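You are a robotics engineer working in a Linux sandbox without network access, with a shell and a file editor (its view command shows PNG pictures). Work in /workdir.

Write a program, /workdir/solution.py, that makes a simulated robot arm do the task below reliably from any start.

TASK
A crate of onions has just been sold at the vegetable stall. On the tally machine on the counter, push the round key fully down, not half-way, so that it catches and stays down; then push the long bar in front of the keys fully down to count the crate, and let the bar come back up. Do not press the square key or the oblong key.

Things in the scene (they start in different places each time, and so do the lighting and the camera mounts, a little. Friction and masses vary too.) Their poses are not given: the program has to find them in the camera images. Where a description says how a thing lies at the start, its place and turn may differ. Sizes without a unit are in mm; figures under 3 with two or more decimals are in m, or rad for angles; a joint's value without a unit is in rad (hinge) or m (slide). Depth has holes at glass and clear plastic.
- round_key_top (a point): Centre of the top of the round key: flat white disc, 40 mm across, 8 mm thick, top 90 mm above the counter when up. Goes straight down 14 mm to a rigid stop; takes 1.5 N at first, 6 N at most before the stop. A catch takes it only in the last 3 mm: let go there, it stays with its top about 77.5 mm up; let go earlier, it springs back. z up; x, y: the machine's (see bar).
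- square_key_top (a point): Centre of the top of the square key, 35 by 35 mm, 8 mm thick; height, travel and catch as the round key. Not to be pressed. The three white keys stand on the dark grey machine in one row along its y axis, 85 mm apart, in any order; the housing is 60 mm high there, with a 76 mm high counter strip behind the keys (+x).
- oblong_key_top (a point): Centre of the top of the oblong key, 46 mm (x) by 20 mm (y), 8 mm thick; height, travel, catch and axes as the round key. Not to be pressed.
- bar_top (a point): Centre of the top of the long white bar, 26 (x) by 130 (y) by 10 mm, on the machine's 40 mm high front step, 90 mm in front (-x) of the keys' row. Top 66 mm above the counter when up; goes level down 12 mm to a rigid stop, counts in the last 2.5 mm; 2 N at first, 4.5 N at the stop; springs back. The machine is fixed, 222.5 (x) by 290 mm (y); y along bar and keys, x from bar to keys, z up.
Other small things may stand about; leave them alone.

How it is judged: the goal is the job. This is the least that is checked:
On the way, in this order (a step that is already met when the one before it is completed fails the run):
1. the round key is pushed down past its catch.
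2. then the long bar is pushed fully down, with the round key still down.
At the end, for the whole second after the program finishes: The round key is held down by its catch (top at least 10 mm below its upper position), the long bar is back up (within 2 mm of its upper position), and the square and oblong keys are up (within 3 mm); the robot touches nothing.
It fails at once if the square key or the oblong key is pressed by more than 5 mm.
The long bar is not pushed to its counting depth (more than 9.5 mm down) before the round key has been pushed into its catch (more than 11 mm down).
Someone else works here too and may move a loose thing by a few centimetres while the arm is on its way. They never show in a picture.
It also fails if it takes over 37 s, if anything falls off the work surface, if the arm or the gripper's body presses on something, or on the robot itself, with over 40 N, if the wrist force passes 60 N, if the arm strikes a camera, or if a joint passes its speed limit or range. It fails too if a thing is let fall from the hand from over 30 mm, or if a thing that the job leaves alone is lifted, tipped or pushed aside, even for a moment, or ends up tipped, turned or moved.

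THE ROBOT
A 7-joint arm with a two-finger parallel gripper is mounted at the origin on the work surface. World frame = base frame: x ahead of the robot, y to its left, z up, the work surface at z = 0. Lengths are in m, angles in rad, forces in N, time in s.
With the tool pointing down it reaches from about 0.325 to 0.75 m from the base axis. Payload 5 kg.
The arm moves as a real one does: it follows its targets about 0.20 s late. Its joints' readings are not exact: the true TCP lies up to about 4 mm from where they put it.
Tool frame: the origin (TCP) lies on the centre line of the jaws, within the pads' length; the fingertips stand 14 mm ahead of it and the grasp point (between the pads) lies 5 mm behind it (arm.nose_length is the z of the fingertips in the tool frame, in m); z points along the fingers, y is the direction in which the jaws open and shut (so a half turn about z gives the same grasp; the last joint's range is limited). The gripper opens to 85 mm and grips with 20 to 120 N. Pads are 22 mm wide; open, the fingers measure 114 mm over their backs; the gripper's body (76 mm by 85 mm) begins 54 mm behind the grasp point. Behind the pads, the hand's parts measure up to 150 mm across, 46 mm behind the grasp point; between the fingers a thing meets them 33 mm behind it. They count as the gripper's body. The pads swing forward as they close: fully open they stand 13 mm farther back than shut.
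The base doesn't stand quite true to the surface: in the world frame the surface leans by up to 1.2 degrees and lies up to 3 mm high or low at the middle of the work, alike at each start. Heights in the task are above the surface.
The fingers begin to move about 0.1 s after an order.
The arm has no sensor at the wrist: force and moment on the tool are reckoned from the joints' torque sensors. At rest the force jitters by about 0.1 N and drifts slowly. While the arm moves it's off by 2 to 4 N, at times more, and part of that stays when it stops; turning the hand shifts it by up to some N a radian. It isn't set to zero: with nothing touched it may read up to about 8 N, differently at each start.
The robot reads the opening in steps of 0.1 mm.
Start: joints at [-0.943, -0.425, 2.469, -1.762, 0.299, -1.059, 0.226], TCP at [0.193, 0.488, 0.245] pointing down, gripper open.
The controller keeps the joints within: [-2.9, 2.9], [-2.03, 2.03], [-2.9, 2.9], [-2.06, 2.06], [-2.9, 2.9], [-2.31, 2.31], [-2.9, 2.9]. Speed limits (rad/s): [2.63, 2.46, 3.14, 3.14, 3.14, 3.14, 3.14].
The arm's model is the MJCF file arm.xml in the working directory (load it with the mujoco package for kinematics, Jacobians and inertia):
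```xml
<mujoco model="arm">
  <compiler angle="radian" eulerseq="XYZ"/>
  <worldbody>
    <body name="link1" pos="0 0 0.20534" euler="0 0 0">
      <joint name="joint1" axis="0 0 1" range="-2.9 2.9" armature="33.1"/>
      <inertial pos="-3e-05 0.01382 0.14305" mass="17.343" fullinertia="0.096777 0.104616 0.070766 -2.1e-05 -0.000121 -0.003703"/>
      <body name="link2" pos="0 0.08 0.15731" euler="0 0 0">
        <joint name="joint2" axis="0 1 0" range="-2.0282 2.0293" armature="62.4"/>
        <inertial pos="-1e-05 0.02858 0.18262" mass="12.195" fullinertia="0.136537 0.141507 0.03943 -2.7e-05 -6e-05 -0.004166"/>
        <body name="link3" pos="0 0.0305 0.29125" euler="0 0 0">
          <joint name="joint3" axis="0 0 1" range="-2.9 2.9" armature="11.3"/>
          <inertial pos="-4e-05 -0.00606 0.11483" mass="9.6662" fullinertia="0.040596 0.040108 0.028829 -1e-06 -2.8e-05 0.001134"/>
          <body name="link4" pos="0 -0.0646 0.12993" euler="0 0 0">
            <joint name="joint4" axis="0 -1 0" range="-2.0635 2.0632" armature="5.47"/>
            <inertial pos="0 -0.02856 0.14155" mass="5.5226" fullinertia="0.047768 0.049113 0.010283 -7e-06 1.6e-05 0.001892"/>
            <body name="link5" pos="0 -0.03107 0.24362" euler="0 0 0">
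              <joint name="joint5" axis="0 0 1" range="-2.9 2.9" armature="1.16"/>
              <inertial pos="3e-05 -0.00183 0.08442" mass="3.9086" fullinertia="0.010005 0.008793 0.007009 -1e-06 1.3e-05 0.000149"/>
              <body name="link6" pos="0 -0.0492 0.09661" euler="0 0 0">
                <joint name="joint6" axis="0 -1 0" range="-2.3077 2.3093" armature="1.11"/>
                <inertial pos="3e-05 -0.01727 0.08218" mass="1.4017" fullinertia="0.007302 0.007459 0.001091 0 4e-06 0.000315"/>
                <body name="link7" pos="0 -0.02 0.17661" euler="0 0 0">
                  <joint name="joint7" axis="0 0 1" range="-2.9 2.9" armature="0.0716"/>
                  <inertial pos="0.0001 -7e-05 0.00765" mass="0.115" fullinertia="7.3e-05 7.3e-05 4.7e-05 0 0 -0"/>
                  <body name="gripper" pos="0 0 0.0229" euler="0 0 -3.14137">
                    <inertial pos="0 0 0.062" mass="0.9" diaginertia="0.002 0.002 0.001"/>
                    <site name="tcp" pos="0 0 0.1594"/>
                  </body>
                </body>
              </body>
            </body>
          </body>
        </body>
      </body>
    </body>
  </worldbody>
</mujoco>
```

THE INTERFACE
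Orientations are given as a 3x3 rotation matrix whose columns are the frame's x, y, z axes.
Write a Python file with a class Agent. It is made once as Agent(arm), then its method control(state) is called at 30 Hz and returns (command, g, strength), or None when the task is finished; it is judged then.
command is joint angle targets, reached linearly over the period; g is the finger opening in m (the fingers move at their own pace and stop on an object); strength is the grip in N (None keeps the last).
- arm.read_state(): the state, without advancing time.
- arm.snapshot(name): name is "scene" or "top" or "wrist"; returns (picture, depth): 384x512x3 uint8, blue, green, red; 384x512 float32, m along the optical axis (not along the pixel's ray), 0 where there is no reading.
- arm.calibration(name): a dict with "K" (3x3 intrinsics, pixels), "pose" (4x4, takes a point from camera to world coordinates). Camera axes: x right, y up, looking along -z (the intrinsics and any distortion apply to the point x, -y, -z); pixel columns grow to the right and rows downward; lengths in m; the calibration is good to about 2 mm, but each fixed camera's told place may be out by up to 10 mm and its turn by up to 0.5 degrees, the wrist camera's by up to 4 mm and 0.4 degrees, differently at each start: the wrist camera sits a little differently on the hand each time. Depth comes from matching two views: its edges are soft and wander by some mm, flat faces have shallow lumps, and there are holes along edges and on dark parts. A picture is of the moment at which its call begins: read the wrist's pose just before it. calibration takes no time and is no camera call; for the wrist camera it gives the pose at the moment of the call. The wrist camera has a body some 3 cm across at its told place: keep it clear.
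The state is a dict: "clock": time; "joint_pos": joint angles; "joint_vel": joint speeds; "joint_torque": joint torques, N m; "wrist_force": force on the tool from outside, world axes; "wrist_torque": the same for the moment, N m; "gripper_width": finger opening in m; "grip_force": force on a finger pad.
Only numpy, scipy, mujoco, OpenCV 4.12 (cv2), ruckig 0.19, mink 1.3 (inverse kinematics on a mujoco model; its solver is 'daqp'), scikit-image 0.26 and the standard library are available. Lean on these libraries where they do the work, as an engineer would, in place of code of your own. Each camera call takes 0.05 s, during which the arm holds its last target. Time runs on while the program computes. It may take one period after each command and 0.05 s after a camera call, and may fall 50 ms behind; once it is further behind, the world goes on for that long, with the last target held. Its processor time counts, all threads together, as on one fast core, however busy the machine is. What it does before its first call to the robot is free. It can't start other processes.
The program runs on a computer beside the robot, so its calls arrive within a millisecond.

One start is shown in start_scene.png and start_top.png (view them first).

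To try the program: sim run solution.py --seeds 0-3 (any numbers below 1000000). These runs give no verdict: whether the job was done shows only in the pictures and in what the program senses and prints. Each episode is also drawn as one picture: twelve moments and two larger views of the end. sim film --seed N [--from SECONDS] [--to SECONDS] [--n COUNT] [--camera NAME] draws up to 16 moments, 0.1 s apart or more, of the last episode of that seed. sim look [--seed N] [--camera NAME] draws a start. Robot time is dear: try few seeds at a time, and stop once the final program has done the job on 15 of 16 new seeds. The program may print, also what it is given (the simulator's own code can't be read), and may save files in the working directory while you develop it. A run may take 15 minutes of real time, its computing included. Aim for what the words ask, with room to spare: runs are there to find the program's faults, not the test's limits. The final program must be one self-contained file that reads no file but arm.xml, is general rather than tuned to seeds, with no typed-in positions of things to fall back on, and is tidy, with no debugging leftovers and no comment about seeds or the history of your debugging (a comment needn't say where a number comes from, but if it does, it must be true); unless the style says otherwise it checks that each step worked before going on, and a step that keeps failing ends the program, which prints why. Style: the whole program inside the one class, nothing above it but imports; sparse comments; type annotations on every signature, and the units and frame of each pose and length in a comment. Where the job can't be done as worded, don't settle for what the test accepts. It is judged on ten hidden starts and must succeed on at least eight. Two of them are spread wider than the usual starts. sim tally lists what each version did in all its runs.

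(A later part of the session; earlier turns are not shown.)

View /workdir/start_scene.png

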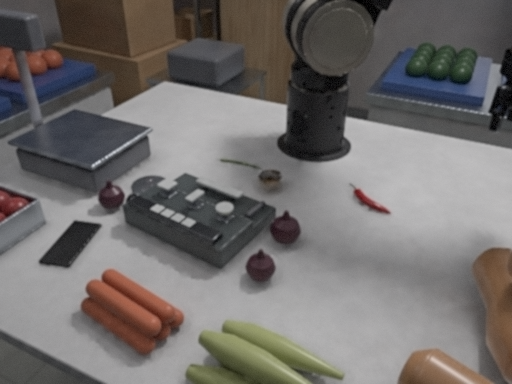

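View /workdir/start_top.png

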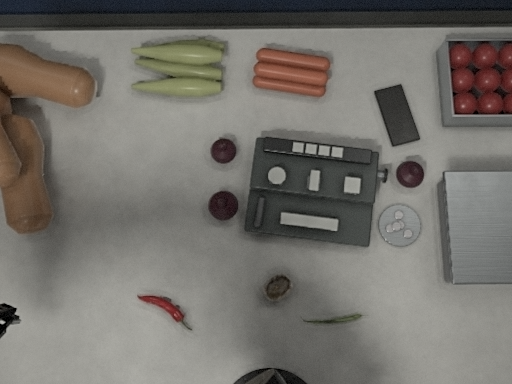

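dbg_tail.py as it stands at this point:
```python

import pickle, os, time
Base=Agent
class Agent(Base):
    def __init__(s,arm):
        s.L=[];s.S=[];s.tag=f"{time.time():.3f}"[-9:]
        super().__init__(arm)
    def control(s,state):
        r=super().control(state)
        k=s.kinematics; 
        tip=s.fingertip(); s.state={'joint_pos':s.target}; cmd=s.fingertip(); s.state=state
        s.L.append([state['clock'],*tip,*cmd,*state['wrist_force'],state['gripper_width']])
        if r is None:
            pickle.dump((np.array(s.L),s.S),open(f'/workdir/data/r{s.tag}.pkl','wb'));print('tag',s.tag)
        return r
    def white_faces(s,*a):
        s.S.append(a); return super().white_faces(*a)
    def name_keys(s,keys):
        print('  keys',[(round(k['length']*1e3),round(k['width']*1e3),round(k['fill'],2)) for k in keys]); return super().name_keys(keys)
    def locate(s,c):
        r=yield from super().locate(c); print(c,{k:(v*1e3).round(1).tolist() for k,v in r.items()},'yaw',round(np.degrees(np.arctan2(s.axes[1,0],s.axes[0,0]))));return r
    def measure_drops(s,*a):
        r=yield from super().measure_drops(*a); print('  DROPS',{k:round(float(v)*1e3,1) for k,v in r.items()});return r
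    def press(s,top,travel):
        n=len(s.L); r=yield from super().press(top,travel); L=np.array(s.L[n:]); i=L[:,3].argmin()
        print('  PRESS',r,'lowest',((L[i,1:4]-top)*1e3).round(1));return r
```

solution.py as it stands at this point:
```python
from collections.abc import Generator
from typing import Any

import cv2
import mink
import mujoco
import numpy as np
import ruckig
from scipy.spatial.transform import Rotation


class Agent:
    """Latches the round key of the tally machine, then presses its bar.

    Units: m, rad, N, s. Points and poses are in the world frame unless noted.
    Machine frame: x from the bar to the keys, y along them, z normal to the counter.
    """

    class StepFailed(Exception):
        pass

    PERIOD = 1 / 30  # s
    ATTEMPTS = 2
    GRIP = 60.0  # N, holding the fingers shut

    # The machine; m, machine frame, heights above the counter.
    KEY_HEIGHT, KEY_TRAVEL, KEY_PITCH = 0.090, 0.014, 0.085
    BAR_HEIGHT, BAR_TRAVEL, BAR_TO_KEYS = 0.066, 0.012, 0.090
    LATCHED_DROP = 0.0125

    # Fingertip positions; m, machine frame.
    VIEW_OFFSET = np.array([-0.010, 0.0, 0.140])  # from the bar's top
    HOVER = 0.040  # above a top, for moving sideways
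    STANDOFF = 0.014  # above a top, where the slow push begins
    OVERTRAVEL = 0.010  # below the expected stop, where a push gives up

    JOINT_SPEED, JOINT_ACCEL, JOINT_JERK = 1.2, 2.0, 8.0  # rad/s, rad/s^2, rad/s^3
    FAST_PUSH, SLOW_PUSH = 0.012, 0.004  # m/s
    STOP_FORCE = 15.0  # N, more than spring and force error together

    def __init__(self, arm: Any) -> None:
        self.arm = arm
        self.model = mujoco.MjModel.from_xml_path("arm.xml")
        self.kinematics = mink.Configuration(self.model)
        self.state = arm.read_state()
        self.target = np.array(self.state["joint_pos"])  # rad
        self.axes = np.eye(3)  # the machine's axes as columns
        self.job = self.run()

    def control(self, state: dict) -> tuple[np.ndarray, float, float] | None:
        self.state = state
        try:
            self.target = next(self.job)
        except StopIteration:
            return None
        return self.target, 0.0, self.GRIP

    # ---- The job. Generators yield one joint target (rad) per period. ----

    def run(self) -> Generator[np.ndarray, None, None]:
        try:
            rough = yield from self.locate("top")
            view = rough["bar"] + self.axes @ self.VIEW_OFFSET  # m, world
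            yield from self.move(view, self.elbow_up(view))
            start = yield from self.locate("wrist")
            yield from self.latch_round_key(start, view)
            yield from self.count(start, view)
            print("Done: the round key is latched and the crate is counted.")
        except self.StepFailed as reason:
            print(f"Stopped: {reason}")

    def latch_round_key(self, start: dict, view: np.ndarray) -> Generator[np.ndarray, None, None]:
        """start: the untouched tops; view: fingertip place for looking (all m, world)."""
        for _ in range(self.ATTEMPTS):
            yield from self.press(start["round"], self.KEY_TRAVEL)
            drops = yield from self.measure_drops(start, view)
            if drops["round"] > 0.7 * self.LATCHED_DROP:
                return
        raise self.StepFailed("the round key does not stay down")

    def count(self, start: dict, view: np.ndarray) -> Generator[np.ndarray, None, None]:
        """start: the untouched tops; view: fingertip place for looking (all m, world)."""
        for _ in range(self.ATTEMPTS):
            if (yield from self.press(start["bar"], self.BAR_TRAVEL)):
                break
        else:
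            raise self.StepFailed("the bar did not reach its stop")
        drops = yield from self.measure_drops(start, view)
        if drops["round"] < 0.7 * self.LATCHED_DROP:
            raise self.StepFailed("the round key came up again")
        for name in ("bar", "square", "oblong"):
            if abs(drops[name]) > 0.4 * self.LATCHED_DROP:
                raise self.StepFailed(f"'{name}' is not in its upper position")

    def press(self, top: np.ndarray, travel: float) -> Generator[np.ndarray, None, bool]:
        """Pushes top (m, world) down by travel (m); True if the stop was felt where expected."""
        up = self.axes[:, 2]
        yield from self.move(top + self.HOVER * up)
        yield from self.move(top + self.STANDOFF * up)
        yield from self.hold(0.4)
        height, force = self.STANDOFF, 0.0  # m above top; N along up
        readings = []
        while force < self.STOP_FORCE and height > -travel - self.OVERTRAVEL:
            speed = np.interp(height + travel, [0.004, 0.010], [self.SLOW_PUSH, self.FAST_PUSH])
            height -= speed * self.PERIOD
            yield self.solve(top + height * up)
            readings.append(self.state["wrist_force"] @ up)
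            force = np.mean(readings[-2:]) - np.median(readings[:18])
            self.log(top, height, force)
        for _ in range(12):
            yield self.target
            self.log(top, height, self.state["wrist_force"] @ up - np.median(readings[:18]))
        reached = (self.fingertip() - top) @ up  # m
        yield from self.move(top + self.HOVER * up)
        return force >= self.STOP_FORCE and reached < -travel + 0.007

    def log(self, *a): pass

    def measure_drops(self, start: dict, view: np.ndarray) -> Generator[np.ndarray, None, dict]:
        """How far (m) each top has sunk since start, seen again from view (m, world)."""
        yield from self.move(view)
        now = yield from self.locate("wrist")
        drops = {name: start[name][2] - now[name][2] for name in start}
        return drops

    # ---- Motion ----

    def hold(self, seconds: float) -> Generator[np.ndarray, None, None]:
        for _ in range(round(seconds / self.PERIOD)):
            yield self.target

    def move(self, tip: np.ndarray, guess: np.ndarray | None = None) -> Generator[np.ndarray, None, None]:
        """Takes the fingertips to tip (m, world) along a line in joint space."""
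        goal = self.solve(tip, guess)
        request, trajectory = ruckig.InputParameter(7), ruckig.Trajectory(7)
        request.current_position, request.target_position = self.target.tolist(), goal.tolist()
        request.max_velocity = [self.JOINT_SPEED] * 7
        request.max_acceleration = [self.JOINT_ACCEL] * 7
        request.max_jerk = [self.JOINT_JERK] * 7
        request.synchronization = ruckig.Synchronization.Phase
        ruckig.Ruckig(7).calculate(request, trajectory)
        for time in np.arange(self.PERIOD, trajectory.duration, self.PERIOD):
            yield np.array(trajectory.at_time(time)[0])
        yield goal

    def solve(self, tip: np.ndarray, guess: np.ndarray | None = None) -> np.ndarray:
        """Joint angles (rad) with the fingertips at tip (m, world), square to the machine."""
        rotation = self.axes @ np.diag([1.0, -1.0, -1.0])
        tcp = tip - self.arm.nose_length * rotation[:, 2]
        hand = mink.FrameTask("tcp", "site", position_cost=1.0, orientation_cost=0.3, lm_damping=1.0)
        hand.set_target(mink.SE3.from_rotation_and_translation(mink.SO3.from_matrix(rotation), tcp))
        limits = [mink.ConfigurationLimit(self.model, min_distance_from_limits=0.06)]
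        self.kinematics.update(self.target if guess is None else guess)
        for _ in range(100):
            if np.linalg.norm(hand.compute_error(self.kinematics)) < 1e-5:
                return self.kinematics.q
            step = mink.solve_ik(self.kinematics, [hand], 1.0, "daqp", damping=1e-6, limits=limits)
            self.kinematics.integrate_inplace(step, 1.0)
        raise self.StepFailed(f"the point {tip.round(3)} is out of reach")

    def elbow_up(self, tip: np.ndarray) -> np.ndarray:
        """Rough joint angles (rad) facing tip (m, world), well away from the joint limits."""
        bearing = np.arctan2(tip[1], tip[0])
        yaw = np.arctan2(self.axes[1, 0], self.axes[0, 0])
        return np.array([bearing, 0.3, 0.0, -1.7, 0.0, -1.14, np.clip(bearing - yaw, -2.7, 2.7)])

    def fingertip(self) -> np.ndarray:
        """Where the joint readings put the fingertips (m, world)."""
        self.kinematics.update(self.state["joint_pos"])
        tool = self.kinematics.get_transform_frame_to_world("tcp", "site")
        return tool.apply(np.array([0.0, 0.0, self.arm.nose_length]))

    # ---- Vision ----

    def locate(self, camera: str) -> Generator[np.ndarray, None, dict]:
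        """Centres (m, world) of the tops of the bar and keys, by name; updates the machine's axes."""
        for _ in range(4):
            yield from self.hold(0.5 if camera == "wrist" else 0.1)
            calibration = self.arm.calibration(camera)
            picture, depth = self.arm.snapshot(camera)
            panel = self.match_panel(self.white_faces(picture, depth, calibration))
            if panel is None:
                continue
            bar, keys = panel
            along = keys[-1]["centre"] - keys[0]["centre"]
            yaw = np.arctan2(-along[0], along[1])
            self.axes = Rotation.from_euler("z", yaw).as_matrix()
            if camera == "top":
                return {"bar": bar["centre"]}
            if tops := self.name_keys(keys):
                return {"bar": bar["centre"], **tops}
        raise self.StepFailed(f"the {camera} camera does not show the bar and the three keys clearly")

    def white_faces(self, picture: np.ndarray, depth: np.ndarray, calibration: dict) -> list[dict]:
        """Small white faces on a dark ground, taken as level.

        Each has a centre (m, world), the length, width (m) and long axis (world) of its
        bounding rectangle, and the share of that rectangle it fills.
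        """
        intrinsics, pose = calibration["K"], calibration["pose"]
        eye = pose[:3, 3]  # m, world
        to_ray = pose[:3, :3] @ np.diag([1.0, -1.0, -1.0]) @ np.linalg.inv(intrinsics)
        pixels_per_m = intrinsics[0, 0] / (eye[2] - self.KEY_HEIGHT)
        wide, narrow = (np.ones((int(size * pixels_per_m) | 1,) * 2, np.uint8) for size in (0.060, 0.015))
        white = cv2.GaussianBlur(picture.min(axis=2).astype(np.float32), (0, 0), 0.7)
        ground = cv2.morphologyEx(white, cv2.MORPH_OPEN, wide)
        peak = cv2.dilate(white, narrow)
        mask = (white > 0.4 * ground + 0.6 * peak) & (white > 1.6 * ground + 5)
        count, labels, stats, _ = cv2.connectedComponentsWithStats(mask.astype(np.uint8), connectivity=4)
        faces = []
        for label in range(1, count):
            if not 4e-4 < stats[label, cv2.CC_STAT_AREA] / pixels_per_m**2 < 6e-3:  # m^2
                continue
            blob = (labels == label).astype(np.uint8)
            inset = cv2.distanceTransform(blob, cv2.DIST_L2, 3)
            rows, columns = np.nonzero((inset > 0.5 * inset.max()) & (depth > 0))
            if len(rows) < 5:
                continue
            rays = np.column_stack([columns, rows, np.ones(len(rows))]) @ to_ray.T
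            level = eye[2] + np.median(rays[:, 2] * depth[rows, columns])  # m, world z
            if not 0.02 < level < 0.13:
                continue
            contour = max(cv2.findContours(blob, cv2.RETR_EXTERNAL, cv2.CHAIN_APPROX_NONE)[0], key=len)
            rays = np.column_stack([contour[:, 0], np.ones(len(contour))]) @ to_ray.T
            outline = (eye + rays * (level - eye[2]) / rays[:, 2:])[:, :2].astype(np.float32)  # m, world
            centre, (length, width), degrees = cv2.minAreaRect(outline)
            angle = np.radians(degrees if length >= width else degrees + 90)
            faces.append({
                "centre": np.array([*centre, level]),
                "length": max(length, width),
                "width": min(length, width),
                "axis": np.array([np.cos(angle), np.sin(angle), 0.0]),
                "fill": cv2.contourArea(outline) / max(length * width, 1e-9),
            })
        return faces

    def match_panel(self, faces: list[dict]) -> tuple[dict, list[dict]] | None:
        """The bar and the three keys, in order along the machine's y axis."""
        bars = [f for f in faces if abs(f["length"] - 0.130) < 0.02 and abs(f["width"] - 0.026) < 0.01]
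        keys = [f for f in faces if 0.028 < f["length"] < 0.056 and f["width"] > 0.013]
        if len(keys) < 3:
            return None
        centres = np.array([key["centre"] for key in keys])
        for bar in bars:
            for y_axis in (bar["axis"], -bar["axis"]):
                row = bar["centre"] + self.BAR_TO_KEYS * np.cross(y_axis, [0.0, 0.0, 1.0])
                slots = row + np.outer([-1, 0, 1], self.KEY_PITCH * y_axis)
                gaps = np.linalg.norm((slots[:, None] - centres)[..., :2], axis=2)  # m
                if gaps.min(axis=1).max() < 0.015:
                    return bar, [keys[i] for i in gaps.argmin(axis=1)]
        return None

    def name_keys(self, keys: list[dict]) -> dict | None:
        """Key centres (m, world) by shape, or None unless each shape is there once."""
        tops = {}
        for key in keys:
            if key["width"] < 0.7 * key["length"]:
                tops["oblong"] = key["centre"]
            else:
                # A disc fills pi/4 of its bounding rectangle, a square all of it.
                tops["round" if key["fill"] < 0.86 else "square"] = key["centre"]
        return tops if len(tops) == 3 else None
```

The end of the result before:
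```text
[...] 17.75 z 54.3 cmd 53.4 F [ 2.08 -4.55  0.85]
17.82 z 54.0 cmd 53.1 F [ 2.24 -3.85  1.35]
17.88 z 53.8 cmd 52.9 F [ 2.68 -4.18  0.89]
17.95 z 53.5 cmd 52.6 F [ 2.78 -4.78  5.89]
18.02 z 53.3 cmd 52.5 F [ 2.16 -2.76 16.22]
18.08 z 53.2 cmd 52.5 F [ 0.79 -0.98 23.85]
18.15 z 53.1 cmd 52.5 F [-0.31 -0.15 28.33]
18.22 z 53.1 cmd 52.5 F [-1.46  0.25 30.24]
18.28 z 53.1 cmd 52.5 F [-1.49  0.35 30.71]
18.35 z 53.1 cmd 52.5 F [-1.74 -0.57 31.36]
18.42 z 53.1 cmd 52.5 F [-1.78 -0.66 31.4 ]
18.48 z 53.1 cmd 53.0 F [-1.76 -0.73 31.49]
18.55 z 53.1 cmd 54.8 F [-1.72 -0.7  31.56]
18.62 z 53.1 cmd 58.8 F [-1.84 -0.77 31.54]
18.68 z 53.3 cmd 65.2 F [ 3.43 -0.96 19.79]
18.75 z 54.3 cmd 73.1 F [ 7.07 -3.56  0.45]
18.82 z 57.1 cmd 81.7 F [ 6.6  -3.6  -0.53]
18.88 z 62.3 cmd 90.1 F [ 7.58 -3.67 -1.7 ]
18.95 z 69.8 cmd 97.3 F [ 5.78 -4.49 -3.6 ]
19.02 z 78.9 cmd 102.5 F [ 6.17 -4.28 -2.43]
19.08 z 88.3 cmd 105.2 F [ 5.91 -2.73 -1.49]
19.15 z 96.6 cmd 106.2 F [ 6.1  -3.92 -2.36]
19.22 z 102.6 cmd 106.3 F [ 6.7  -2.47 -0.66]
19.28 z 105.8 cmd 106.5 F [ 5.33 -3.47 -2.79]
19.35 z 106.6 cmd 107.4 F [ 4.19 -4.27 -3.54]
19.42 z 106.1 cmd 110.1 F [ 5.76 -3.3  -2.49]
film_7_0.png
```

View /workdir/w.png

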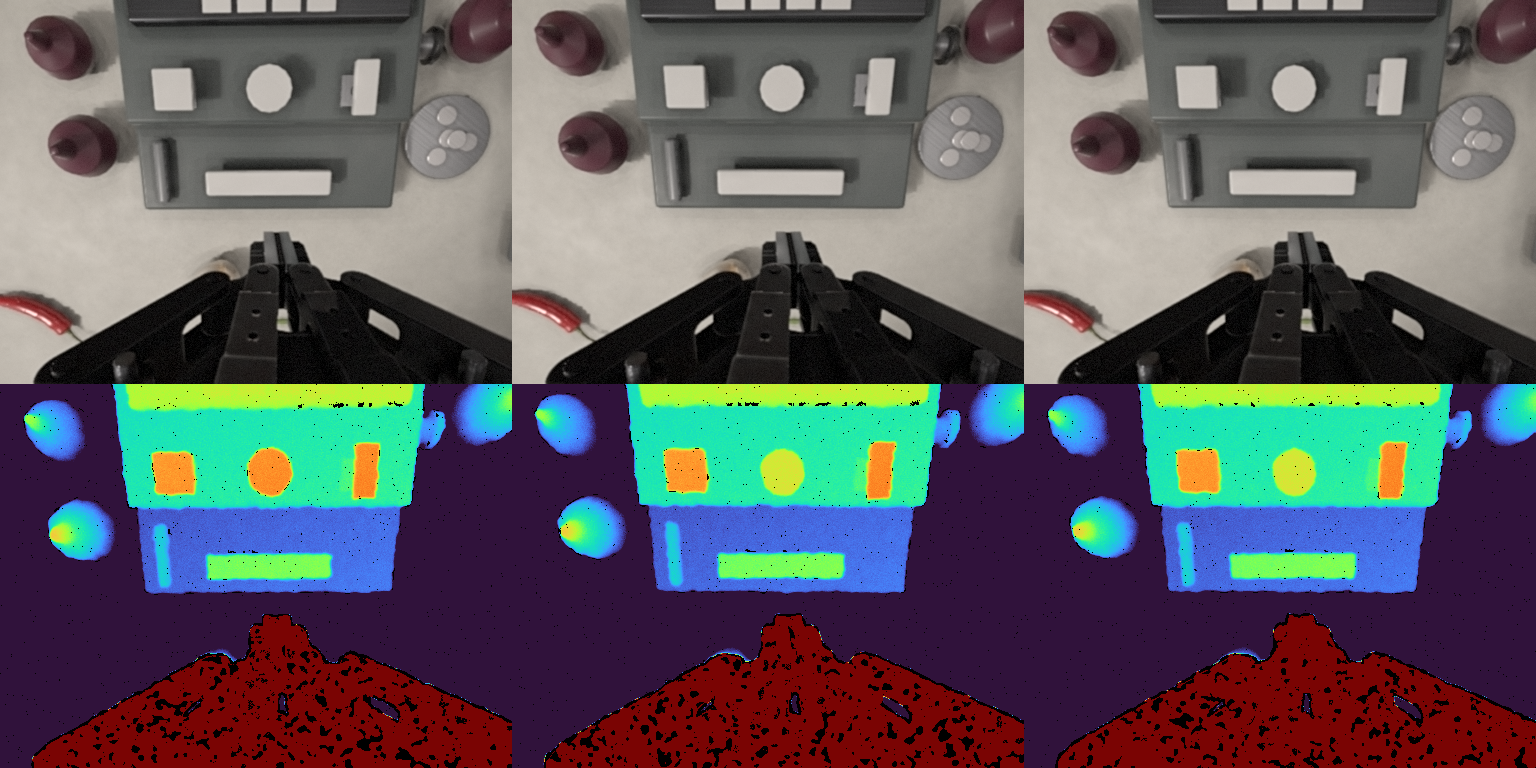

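```bash
cd /workdir; python - <<'E'
s=open('solution.py').read()
a=s.index("    def run(self)"); b=s.index("    # ---- Motion")
s=s[:a]+'''    def run(self) -> Generator[np.ndarray, None, None]:
        try:
            rough = yield from self.locate("top")
            view = rough["bar"] + self.axes @ self.VIEW_OFFSET  # m, world
            yield from self.move(view, self.elbow_up(view))
            start = yield from self.locate("wrist")
            height_error = yield from self.latch_round_key(start, view)
            yield from self.count_crate(start["bar"] + height_error * self.UP)
            yield from self.check_result(start, view)
            print("Done: the round key is latched and the crate is counted.")
        except self.StepFailed as reason:
            print(f"Stopped: {reason}.")

    def latch_round_key(self, start: dict, view: np.ndarray) -> Generator[np.ndarray, None, float]:
        """Returns how much higher (m) the stop was felt than the camera put it.

        start: the untouched tops; view: the fingertips' place for looking (m, world).
        """
        for _ in range(self.KEY_ATTEMPTS):
            height_error = yield from self.press(start["round"], self.KEY_TRAVEL)
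            drops = yield from self.measure_drops(start, view)
            if height_error is not None and drops["round"] > self.LATCHED_DROP:
                return height_error
        raise self.StepFailed("the round key did not reach its stop and stay down")

    def count_crate(self, bar: np.ndarray) -> Generator[np.ndarray, None, None]:
        """One stroke of the bar (top in m, world); a second might count the crate twice."""
        height_error = yield from self.press(bar, self.BAR_TRAVEL)
        if height_error is None or abs(height_error) > self.STOP_TOLERANCE:
            raise self.StepFailed("the bar's stop was not felt at its full depth")

    def check_result(self, start: dict, view: np.ndarray) -> Generator[np.ndarray, None, None]:
        """start: the untouched tops; view: the fingertips' place for looking (m, world)."""
        drops = yield from self.measure_drops(start, view)
        if drops.pop("round") < self.LATCHED_DROP:
            raise self.StepFailed("the round key came up again")
        for name, drop in drops.items():
            if drop > self.UP_TOLERANCE:
                raise self.StepFailed(f"'{name}' is {drop * 1000:.1f} mm below its upper position")

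    def measure_drops(self, start: dict, view: np.ndarray) -> Generator[np.ndarray, None, dict]:
        """How far (m) each top has sunk since start, seen again from view (m, world)."""
        yield from self.move(view)
        now = yield from self.locate("wrist")
        return {name: start[name][2] - now[name][2] for name in start}

    def press(self, top: np.ndarray, travel: float) -> Generator[np.ndarray, None, float | None]:
        """Pushes top (m, world) down to its stop, expected travel (m) below, and lets go.

        Returns how much higher (m) than expected the stop was felt, or None if it was not.
        """
        stop = top - travel * self.UP  # m, world
        height = travel + self.STANDOFF  # m above stop
        yield from self.move(top + self.HOVER * self.UP)
        yield from self.move(stop + height * self.UP)
        yield from self.hold(0.3)
        readings, height_error = [], None
        while height_error is None and height > -self.OVERTRAVEL:
            height -= np.interp(height, self.PUSH_HEIGHTS, self.PUSH_SPEEDS) * self.PERIOD
            yield self.solve(stop + height * self.UP)
            readings.append(self.state["wrist_force"][2])
            # The force reading shifts with motion, so its zero is taken while descending freely.
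            threshold = np.median(readings[:self.FREE_PERIODS]) + self.STOP_FORCE
            if readings[-1] > threshold:
                yield from self.hold(0.3)
                if self.state["wrist_force"][2] > threshold:
                    height_error = self.fingertip()[2] - stop[2]
        yield from self.move(top + self.HOVER * self.UP)
        return height_error

'''+s[b:]
a=s.index("    PERIOD ="); b=s.index("    def __init__")
s=s[:a]+'''    PERIOD = 1 / 30  # s
    UP = np.array([0.0, 0.0, 1.0])  # world
    GRIP = 60.0  # N, holding the fingers shut
    KEY_ATTEMPTS = 2

    # The machine; m, machine frame, heights above the counter.
    KEY_HEIGHT, KEY_TRAVEL, KEY_PITCH = 0.090, 0.014, 0.085
    BAR_LENGTH, BAR_WIDTH, BAR_TRAVEL, BAR_TO_KEYS = 0.130, 0.026, 0.012, 0.090

    # Fingertip places; m, machine frame.
    VIEW_OFFSET = np.array([-0.010, 0.0, 0.140])  # from the bar's top
    HOVER = 0.040  # above a top, for moving sideways
    STANDOFF = 0.014  # above a top, where the push begins
    OVERTRAVEL = 0.010  # below the expected stop, where the push gives up

    JOINT_SPEED, JOINT_ACCEL, JOINT_JERK = 1.2, 2.0, 8.0  # rad/s, rad/s^2, rad/s^3
    # The arm is stiff and lags its targets, so it must meet the stop slowly.
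    PUSH_HEIGHTS = (0.006, 0.012)  # m above the expected stop
    PUSH_SPEEDS = (0.003, 0.012)  # m/s at those heights
    FREE_PERIODS = 18  # at the start of a push, before anything is touched
    STOP_FORCE = 15.0  # N, more than spring and force error together

    # Checks; m along z.
    LATCHED_DROP, UP_TOLERANCE, STOP_TOLERANCE = 0.010, 0.002, 0.003

'''+s[b:]
s=s.replace("z normal to the counter.","z up.")
s=s.replace("  # the machine's axes as columns","  # the machine's axes as columns, world")
s=s.replace('''"""Takes the fingertips to tip (m, world) along a line in joint space."""''','''"""Takes the fingertips to tip (m, world) along a line in joint space; guess as in solve."""''')
s=s.replace('''"""Joint angles (rad) with the fingertips at tip (m, world), square to the machine."""''','''"""Joint angles (rad) with the fingertips at tip (m, world), square to the machine.

        The search starts from guess (rad), by default the present target.
        """''')
s=s.replace("rotation = self.axes @ np.diag([1.0, -1.0, -1.0])","rotation = self.axes @ np.diag([1.0, -1.0, -1.0])  # tool axes, world").replace("nose_length * rotation[:, 2]","nose_length * rotation[:, 2]  # m, world")
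s=s.replace("        for _ in range(4):\n","        for cut in (0.6, 0.75, 0.45, 0.6):\n").replace("self.white_faces(picture, depth, calibration))","self.white_faces(picture, depth, calibration, cut))")
s=s.replace("depth: np.ndarray, calibration: dict) -> list","depth: np.ndarray, calibration: dict, cut: float) -> list")
s=s.replace("white > 0.4 * ground + 0.6 * peak","white > ground + cut * (peak - ground)")
s=s.replace('''Small white faces on a dark ground, taken as level.
''','''Small white faces on a dark ground, taken as level and outlined at cut (0 ground, 1 face).
''')
s=s.replace("""        wide, narrow = (np.ones((int(size * pixels_per_m) | 1,) * 2, np.uint8) for size in (0.060, 0.015))
""","""        sizes = (0.060, 0.015)  # m, wider and narrower than any face
        wide, narrow = (np.ones((int(size * pixels_per_m) | 1,) * 2, np.uint8) for size in sizes)
""")
a=s.index("        bars = [f"); b=s.index("    def name_keys")
s=s[:a]+'''        bars = [f for f in faces  # sizes in m
                if abs(f["length"] - self.BAR_LENGTH) < 0.012 and abs(f["width"] - self.BAR_WIDTH) < 0.010]
        keys = [f for f in faces if 0.028 < f["length"] < 0.056 and f["width"] > 0.013]
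        if len(keys) < 3:
            return None
        centres = np.array([key["centre"] for key in keys])  # m, world
        panel, best_misfit = None, 0.015  # m
        for bar in bars:
            for y_axis in (bar["axis"], -bar["axis"]):
                row = bar["centre"] + self.BAR_TO_KEYS * np.cross(y_axis, self.UP)  # m, world
                slots = row + np.outer([-1, 0, 1], self.KEY_PITCH * y_axis)  # m, world
                gaps = np.linalg.norm((slots[:, None] - centres)[..., :2], axis=2)  # m
                if (misfit := gaps.min(axis=1).max()) < best_misfit:
                    panel, best_misfit = (bar, [keys[i] for i in gaps.argmin(axis=1)]), misfit
        return panel

'''+s[b:]
s=s.replace('''            angle = np.radians(degrees if length >= width else degrees + 90)
''','''            axis = cv2.fitLine(outline, cv2.DIST_L2, 0, 0.01, 0.01)[:2, 0]
''').replace("(length, width), degrees =","(length, width), _ =").replace("np.array([np.cos(angle), np.sin(angle), 0.0])","np.array([*axis, 0.0])")
s=s.replace('''Each has a centre (m, world), the length, width (m) and long axis (world) of its
        bounding rectangle, and the share of that rectangle it fills.''','''Each has a centre (m, world), a long axis (world), the length and width (m) of its
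        bounding rectangle, and the share of that rectangle it fills.''')
open('solution.py','w').write(s)
t=open('dbg_tail.py').read().replace("s.S.append(a)","s.S.append(a[:3])").replace("print('  PRESS',r,","print('  PRESS',r and round(r*1e3,1),'Fz peak',round(L[:,9].max()-np.median(L[:,9]),1),")
t=t.replace("r=yield from super().locate(c); print(c,{k:(v*1e3).round(1).tolist() for k,v in r.items()},'yaw',round(np.degrees(np.arctan2(s.axes[1,0],s.axes[0,0]))));return r","n=len(s.S);r=yield from super().locate(c)\n        if n<2 or len(s.S)-n>1: print(c,'shots',len(s.S)-n,{k:(v*1e3).round().tolist() for k,v in r.items()},'yaw',round(np.degrees(np.arctan2(s.axes[1,0],s.axes[0,0]))))\n        return r")
t=t.replace("print('  keys',","len(s.S)==2 and print('  keys',")
open('dbg_tail.py','w').write(t)
E
cat solution.py dbg_tail.py > dbg.py; sim run dbg.py --seeds 1-5
```

```text
seed 1: ran (23.07 s)
  peaks (forces smoothed over 0.04 s; joint_speed as a share of its limit): {'wrist_N': 25.07, 'joint_speed': 0.38}
  printed:
    top shots 1 {'bar': [464.0, 206.0, 58.0]} yaw 5
      keys [(34, 34, 0.94), (45, 20, 0.95), (39, 38, 0.78)]
    wrist shots 1 {'bar': [468.0, 192.0, 61.0], 'square': [567.0, 117.0, 85.0], 'oblong': [559.0, 201.0, 84.0], 'round': [551.0, 286.0, 82.0]} yaw 5
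      PRESS 0.1 Fz peak 23.2 lowest [  0.1   0.  -13.9]
      DROPS {'bar': -0.1, 'square': -0.0, 'oblong': 0.0, 'round': 12.4}
      PRESS -0.2 Fz peak 21.5 lowest [  0.   -0.  -12.2]
      DROPS {'bar': -0.1, 'square': -0.1, 'oblong': -0.1, 'round': 12.5}
    Done: the round key is latched and the crate is counted.
    tag 14584.777
seed 2: ran (22.77 s)
  peaks (forces smoothed over 0.04 s; joint_speed as a share of its limit): {'wrist_N': 29.68, 'joint_speed': 0.38}
  printed:
    top shots 1 {'bar': [459.0, 10.0, 72.0]} yaw -17
      keys [(36, 34, 0.97), (39, 38, 0.77), (45, 19, 0.95)]
    wrist shots 1 {'bar': [446.0, 5.0, 63.0], 'square': [509.0, -101.0, 88.0], 'round': [533.0, -20.0, 86.0], 'oblong': [556.0, 62.0, 84.0]} yaw -16
      PRESS 0.8 Fz peak 22.7 lowest [  0.1  -0.1 -13.2]
      DROPS {'bar': 0.0, 'square': 0.0, 'round': 12.3, 'oblong': -0.1}
      PRESS 0.0 Fz peak 27.5 lowest [  0.   -0.1 -12. ]
      DROPS {'bar': 0.0, 'square': 0.0, 'round': 12.3, 'oblong': -0.0}
    Done: the round key is latched and the crate is counted.
    tag 14584.776
seed 3: ran (23.97 s)
  peaks (forces smoothed over 0.04 s; joint_speed as a share of its limit): {'wrist_N': 23.64, 'joint_speed': 0.38}
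  printed:
    top shots 1 {'bar': [510.0, -122.0, 66.0]} yaw 14
      keys [(39, 38, 0.78), (34, 33, 0.98), (44, 19, 0.95)]
    wrist shots 1 {'bar': [508.0, -117.0, 66.0], 'round': [616.0, -176.0, 89.0], 'square': [595.0, -94.0, 88.0], 'oblong': [573.0, -12.0, 88.0]} yaw 15
      PRESS -2.3 Fz peak 21.0 lowest [  0.1  -0.1 -16.3]
      DROPS {'bar': -0.0, 'round': 12.4, 'square': 0.1, 'oblong': 0.2}
      PRESS -0.1 Fz peak 20.9 lowest [  0.   -0.1 -12.2]
      DROPS {'bar': -0.0, 'round': 12.4, 'square': 0.0, 'oblong': -0.0}
    Done: the round key is latched and the crate is counted.
    tag 14584.780
seed 4: ran (22.37 s)
  peaks (forces smoothed over 0.04 s; joint_speed as a share of its limit): {'wrist_N': 30.87, 'joint_speed': 0.38}
  printed:
    top shots 1 {'bar': [422.0, 93.0, 51.0]} yaw 15
      keys [(35, 34, 0.95), (45, 20, 0.91), (39, 39, 0.77)]
    wrist shots 1 {'bar': [427.0, 90.0, 61.0], 'square': [536.0, 33.0, 84.0], 'oblong': [514.0, 114.0, 83.0], 'round': [491.0, 196.0, 83.0]} yaw 16
      PRESS 2.2 Fz peak 22.9 lowest [  0.1  -0.  -11.8]
      DROPS {'bar': 0.0, 'square': -0.0, 'oblong': 0.0, 'round': 12.4}
      PRESS -0.4 Fz peak 28.0 lowest [  0.1  -0.1 -12.4]
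      DROPS {'bar': 0.0, 'square': -0.0, 'oblong': 0.0, 'round': 12.4}
    Done: the round key is latched and the crate is counted.
    tag 14584.776
seed 5: ran (22.6 s)
  peaks (forces smoothed over 0.04 s; joint_speed as a share of its limit): {'wrist_N': 27.52, 'joint_speed': 0.38}
  printed:
    top shots 1 {'bar': [443.0, 163.0, 61.0]} yaw 1
      keys [(45, 21, 0.94), (39, 39, 0.77), (34, 34, 0.95)]
    wrist shots 1 {'bar': [446.0, 160.0, 61.0], 'oblong': [538.0, 78.0, 85.0], 'round': [536.0, 162.0, 83.0], 'square': [534.0, 247.0, 82.0]} yaw 1
      PRESS 1.0 Fz peak 21.4 lowest [  0.2  -0.1 -13. ]
      DROPS {'bar': -0.1, 'oblong': 0.1, 'round': 12.2, 'square': -0.0}
      PRESS 0.2 Fz peak 25.2 lowest [  0.1  -0.  -11.8]
      DROPS {'bar': -0.0, 'oblong': 0.1, 'round': 12.2, 'square': -0.1}
    Done: the round key is latched and the crate is counted.
    tag 14609.697
seed 1 drawn, picture: /workdir/pics/film_12_1.png
seed 2 drawn, picture: /workdir/pics/film_12_2.png
seed 3 drawn, picture: /workdir/pics/film_12_3.png
seed 4 drawn, picture: /workdir/pics/film_12_4.png
seed 5 drawn, picture: /workdir/pics/film_12_5.png
5 run
```

View /workdir/pics/film_12_4.png

```bash
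cd /workdir; cat solution.py; sim film --seed 4 --from 0.2 --to 3.6 --n 12
```

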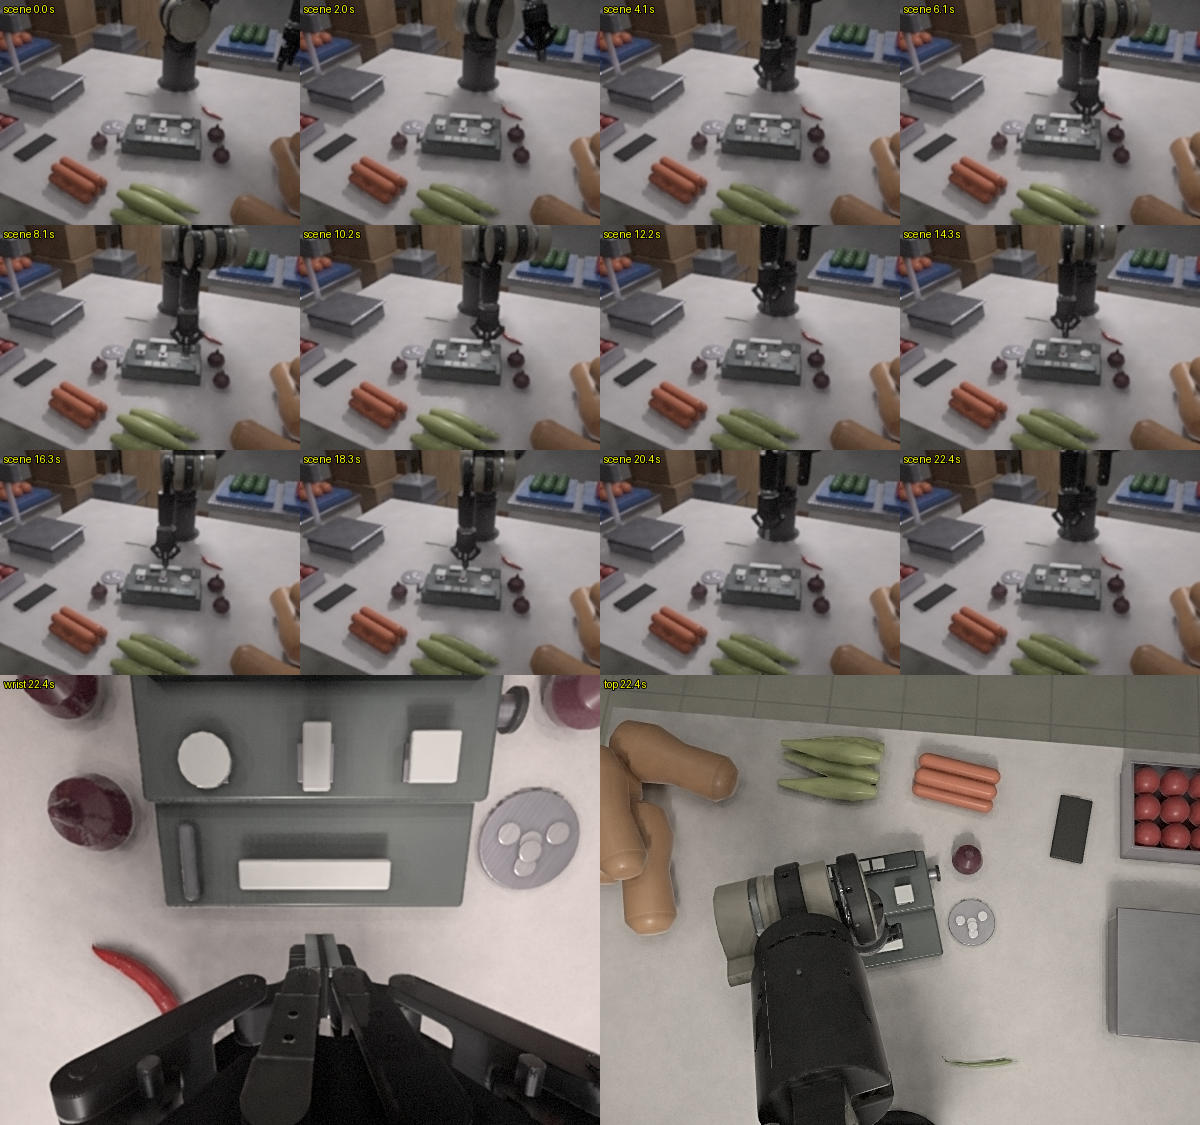

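```text
from collections.abc import Generator
from typing import Any

import cv2
import mink
import mujoco
import numpy as np
import ruckig
from scipy.spatial.transform import Rotation


class Agent:
    """Latches the round key of the tally machine, then presses its bar.

    Units: m, rad, N, s. Points and poses are in the world frame unless noted.
    Machine frame: x from the bar to the keys, y along them, z up.
    """

    class StepFailed(Exception):
        pass

    PERIOD = 1 / 30  # s
    UP = np.array([0.0, 0.0, 1.0])  # world
    GRIP = 60.0  # N, holding the fingers shut
    KEY_ATTEMPTS = 2

    # The machine; m, machine frame, heights above the counter.
    KEY_HEIGHT, KEY_TRAVEL, KEY_PITCH = 0.090, 0.014, 0.085
    BAR_LENGTH, BAR_WIDTH, BAR_TRAVEL, BAR_TO_KEYS = 0.130, 0.026, 0.012, 0.090

    # Fingertip places; m, machine frame.
    VIEW_OFFSET = np.array([-0.010, 0.0, 0.140])  # from the bar's top
    HOVER = 0.040  # above a top, for moving sideways
    STANDOFF = 0.014  # above a top, where the push begins
    OVERTRAVEL = 0.010  # below the expected stop, where the push gives up

    JOINT_SPEED, JOINT_ACCEL, JOINT_JERK = 1.2, 2.0, 8.0  # rad/s, rad/s^2, rad/s^3
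    # The arm is stiff and lags its targets, so it must meet the stop slowly.
    PUSH_HEIGHTS = (0.006, 0.012)  # m above the expected stop
    PUSH_SPEEDS = (0.003, 0.012)  # m/s at those heights
    FREE_PERIODS = 18  # at the start of a push, before anything is touched
    STOP_FORCE = 15.0  # N, more than spring and force error together

    # Checks; m along z.
    LATCHED_DROP, UP_TOLERANCE, STOP_TOLERANCE = 0.010, 0.002, 0.003

    def __init__(self, arm: Any) -> None:
        self.arm = arm
        self.model = mujoco.MjModel.from_xml_path("arm.xml")
        self.kinematics = mink.Configuration(self.model)
        self.state = arm.read_state()
        self.target = np.array(self.state["joint_pos"])  # rad
        self.axes = np.eye(3)  # the machine's axes as columns, world
        self.job = self.run()

    def control(self, state: dict) -> tuple[np.ndarray, float, float] | None:
        self.state = state
        try:
            self.target = next(self.job)
        except StopIteration:
            return None
        return self.target, 0.0, self.GRIP

    # ---- The job. Generators yield one joint target (rad) per period. ----

    def run(self) -> Generator[np.ndarray, None, None]:
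        try:
            rough = yield from self.locate("top")
            view = rough["bar"] + self.axes @ self.VIEW_OFFSET  # m, world
            yield from self.move(view, self.elbow_up(view))
            start = yield from self.locate("wrist")
            height_error = yield from self.latch_round_key(start, view)
            yield from self.count_crate(start["bar"] + height_error * self.UP)
            yield from self.check_result(start, view)
            print("Done: the round key is latched and the crate is counted.")
        except self.StepFailed as reason:
            print(f"Stopped: {reason}.")

    def latch_round_key(self, start: dict, view: np.ndarray) -> Generator[np.ndarray, None, float]:
        """Returns how much higher (m) the stop was felt than the camera put it.

        start: the untouched tops; view: the fingertips' place for looking (m, world).
        """
        for _ in range(self.KEY_ATTEMPTS):
            height_error = yield from self.press(start["round"], self.KEY_TRAVEL)
            drops = yield from self.measure_drops(start, view)
            if height_error is not None and drops["round"] > self.LATCHED_DROP:
                return height_error
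        raise self.StepFailed("the round key did not reach its stop and stay down")

    def count_crate(self, bar: np.ndarray) -> Generator[np.ndarray, None, None]:
        """One stroke of the bar (top in m, world); a second might count the crate twice."""
        height_error = yield from self.press(bar, self.BAR_TRAVEL)
        if height_error is None or abs(height_error) > self.STOP_TOLERANCE:
            raise self.StepFailed("the bar's stop was not felt at its full depth")

    def check_result(self, start: dict, view: np.ndarray) -> Generator[np.ndarray, None, None]:
        """start: the untouched tops; view: the fingertips' place for looking (m, world)."""
        drops = yield from self.measure_drops(start, view)
        if drops.pop("round") < self.LATCHED_DROP:
            raise self.StepFailed("the round key came up again")
        for name, drop in drops.items():
            if drop > self.UP_TOLERANCE:
                raise self.StepFailed(f"'{name}' is {drop * 1000:.1f} mm below its upper position")

    def measure_drops(self, start: dict, view: np.ndarray) -> Generator[np.ndarray, None, dict]:
        """How far (m) each top has sunk since start, seen again from view (m, world)."""
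        yield from self.move(view)
        now = yield from self.locate("wrist")
        return {name: start[name][2] - now[name][2] for name in start}

    def press(self, top: np.ndarray, travel: float) -> Generator[np.ndarray, None, float | None]:
        """Pushes top (m, world) down to its stop, expected travel (m) below, and lets go.

        Returns how much higher (m) than expected the stop was felt, or None if it was not.
        """
        stop = top - travel * self.UP  # m, world
        height = travel + self.STANDOFF  # m above stop
        yield from self.move(top + self.HOVER * self.UP)
        yield from self.move(stop + height * self.UP)
        yield from self.hold(0.3)
        readings, height_error = [], None
        while height_error is None and height > -self.OVERTRAVEL:
            height -= np.interp(height, self.PUSH_HEIGHTS, self.PUSH_SPEEDS) * self.PERIOD
            yield self.solve(stop + height * self.UP)
            readings.append(self.state["wrist_force"][2])
            # The force reading shifts with motion, so its zero is taken while descending freely.
            threshold = np.median(readings[:self.FREE_PERIODS]) + self.STOP_FORCE
            if readings[-1] > threshold:
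                yield from self.hold(0.3)
                if self.state["wrist_force"][2] > threshold:
                    height_error = self.fingertip()[2] - stop[2]
        yield from self.move(top + self.HOVER * self.UP)
        return height_error

    # ---- Motion ----

    def hold(self, seconds: float) -> Generator[np.ndarray, None, None]:
        for _ in range(round(seconds / self.PERIOD)):
            yield self.target

    def move(self, tip: np.ndarray, guess: np.ndarray | None = None) -> Generator[np.ndarray, None, None]:
        """Takes the fingertips to tip (m, world) along a line in joint space; guess as in solve."""
        goal = self.solve(tip, guess)
        request, trajectory = ruckig.InputParameter(7), ruckig.Trajectory(7)
        request.current_position, request.target_position = self.target.tolist(), goal.tolist()
        request.max_velocity = [self.JOINT_SPEED] * 7
        request.max_acceleration = [self.JOINT_ACCEL] * 7
        request.max_jerk = [self.JOINT_JERK] * 7
        request.synchronization = ruckig.Synchronization.Phase
        ruckig.Ruckig(7).calculate(request, trajectory)
        for time in np.arange(self.PERIOD, trajectory.duration, self.PERIOD):
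            yield np.array(trajectory.at_time(time)[0])
        yield goal

    def solve(self, tip: np.ndarray, guess: np.ndarray | None = None) -> np.ndarray:
        """Joint angles (rad) with the fingertips at tip (m, world), square to the machine.

        The search starts from guess (rad), by default the present target.
        """
        rotation = self.axes @ np.diag([1.0, -1.0, -1.0])  # tool axes, world
        tcp = tip - self.arm.nose_length * rotation[:, 2]  # m, world
        hand = mink.FrameTask("tcp", "site", position_cost=1.0, orientation_cost=0.3, lm_damping=1.0)
        hand.set_target(mink.SE3.from_rotation_and_translation(mink.SO3.from_matrix(rotation), tcp))
        limits = [mink.ConfigurationLimit(self.model, min_distance_from_limits=0.06)]
        self.kinematics.update(self.target if guess is None else guess)
        for _ in range(100):
            if np.linalg.norm(hand.compute_error(self.kinematics)) < 1e-5:
                return self.kinematics.q
            step = mink.solve_ik(self.kinematics, [hand], 1.0, "daqp", damping=1e-6, limits=limits)
            self.kinematics.integrate_inplace(step, 1.0)
        raise self.StepFailed(f"the point {tip.round(3)} is out of reach")

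    def elbow_up(self, tip: np.ndarray) -> np.ndarray:
        """Rough joint angles (rad) facing tip (m, world), well away from the joint limits."""
        bearing = np.arctan2(tip[1], tip[0])
        yaw = np.arctan2(self.axes[1, 0], self.axes[0, 0])
        return np.array([bearing, 0.3, 0.0, -1.7, 0.0, -1.14, np.clip(bearing - yaw, -2.7, 2.7)])

    def fingertip(self) -> np.ndarray:
        """Where the joint readings put the fingertips (m, world)."""
        self.kinematics.update(self.state["joint_pos"])
        tool = self.kinematics.get_transform_frame_to_world("tcp", "site")
        return tool.apply(np.array([0.0, 0.0, self.arm.nose_length]))

    # ---- Vision ----

    def locate(self, camera: str) -> Generator[np.ndarray, None, dict]:
        """Centres (m, world) of the tops of the bar and keys, by name; updates the machine's axes."""
        for cut in (0.6, 0.75, 0.45, 0.6):
            yield from self.hold(0.5 if camera == "wrist" else 0.1)
            calibration = self.arm.calibration(camera)
            picture, depth = self.arm.snapshot(camera)
            panel = self.match_panel(self.white_faces(picture, depth, calibration, cut))
            if panel is None:
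                continue
            bar, keys = panel
            along = keys[-1]["centre"] - keys[0]["centre"]
            yaw = np.arctan2(-along[0], along[1])
            self.axes = Rotation.from_euler("z", yaw).as_matrix()
            if camera == "top":
                return {"bar": bar["centre"]}
            if tops := self.name_keys(keys):
                return {"bar": bar["centre"], **tops}
        raise self.StepFailed(f"the {camera} camera does not show the bar and the three keys clearly")

    def white_faces(self, picture: np.ndarray, depth: np.ndarray, calibration: dict, cut: float) -> list[dict]:
        """Small white faces on a dark ground, taken as level and outlined at cut (0 ground, 1 face).

        Each has a centre (m, world), a long axis (world), the length and width (m) of its
        bounding rectangle, and the share of that rectangle it fills.
        """
        intrinsics, pose = calibration["K"], calibration["pose"]
        eye = pose[:3, 3]  # m, world
        to_ray = pose[:3, :3] @ np.diag([1.0, -1.0, -1.0]) @ np.linalg.inv(intrinsics)
        pixels_per_m = intrinsics[0, 0] / (eye[2] - self.KEY_HEIGHT)
        sizes = (0.060, 0.015)  # m, wider and narrower than any face
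        wide, narrow = (np.ones((int(size * pixels_per_m) | 1,) * 2, np.uint8) for size in sizes)
        white = cv2.GaussianBlur(picture.min(axis=2).astype(np.float32), (0, 0), 0.7)
        ground = cv2.morphologyEx(white, cv2.MORPH_OPEN, wide)
        peak = cv2.dilate(white, narrow)
        mask = (white > ground + cut * (peak - ground)) & (white > 1.6 * ground + 5)
        count, labels, stats, _ = cv2.connectedComponentsWithStats(mask.astype(np.uint8), connectivity=4)
        faces = []
        for label in range(1, count):
            if not 4e-4 < stats[label, cv2.CC_STAT_AREA] / pixels_per_m**2 < 6e-3:  # m^2
                continue
            blob = (labels == label).astype(np.uint8)
            inset = cv2.distanceTransform(blob, cv2.DIST_L2, 3)
            rows, columns = np.nonzero((inset > 0.5 * inset.max()) & (depth > 0))
            if len(rows) < 5:
                continue
            rays = np.column_stack([columns, rows, np.ones(len(rows))]) @ to_ray.T
            level = eye[2] + np.median(rays[:, 2] * depth[rows, columns])  # m, world z
            if not 0.02 < level < 0.13:
                continue
            contour = max(cv2.findContours(blob, cv2.RETR_EXTERNAL, cv2.CHAIN_APPROX_NONE)[0], key=len)
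            rays = np.column_stack([contour[:, 0], np.ones(len(contour))]) @ to_ray.T
            outline = (eye + rays * (level - eye[2]) / rays[:, 2:])[:, :2].astype(np.float32)  # m, world
            centre, (length, width), _ = cv2.minAreaRect(outline)
            axis = cv2.fitLine(outline, cv2.DIST_L2, 0, 0.01, 0.01)[:2, 0]
            faces.append({
                "centre": np.array([*centre, level]),
                "length": max(length, width),
                "width": min(length, width),
                "axis": np.array([*axis, 0.0]),
                "fill": cv2.contourArea(outline) / max(length * width, 1e-9),
            })
        return faces

    def match_panel(self, faces: list[dict]) -> tuple[dict, list[dict]] | None:
        """The bar and the three keys, in order along the machine's y axis."""
        bars = [f for f in faces  # sizes in m
                if abs(f["length"] - self.BAR_LENGTH) < 0.012 and abs(f["width"] - self.BAR_WIDTH) < 0.010]
        keys = [f for f in faces if 0.028 < f["length"] < 0.056 and f["width"] > 0.013]
        if len(keys) < 3:
            return None
        centres = np.array([key["centre"] for key in keys])  # m, world
        panel, best_misfit = None, 0.015  # m
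        for bar in bars:
            for y_axis in (bar["axis"], -bar["axis"]):
                row = bar["centre"] + self.BAR_TO_KEYS * np.cross(y_axis, self.UP)  # m, world
                slots = row + np.outer([-1, 0, 1], self.KEY_PITCH * y_axis)  # m, world
                gaps = np.linalg.norm((slots[:, None] - centres)[..., :2], axis=2)  # m
                if (misfit := gaps.min(axis=1).max()) < best_misfit:
                    panel, best_misfit = (bar, [keys[i] for i in gaps.argmin(axis=1)]), misfit
        return panel

    def name_keys(self, keys: list[dict]) -> dict | None:
        """Key centres (m, world) by shape, or None unless each shape is there once."""
        tops = {}
        for key in keys:
            if key["width"] < 0.7 * key["length"]:
                tops["oblong"] = key["centre"]
            else:
                # A disc fills pi/4 of its bounding rectangle, a square all of it.
                tops["round" if key["fill"] < 0.86 else "square"] = key["centre"]
        return tops if len(tops) == 3 else None
picture: /workdir/pics/part_0_4.png
```

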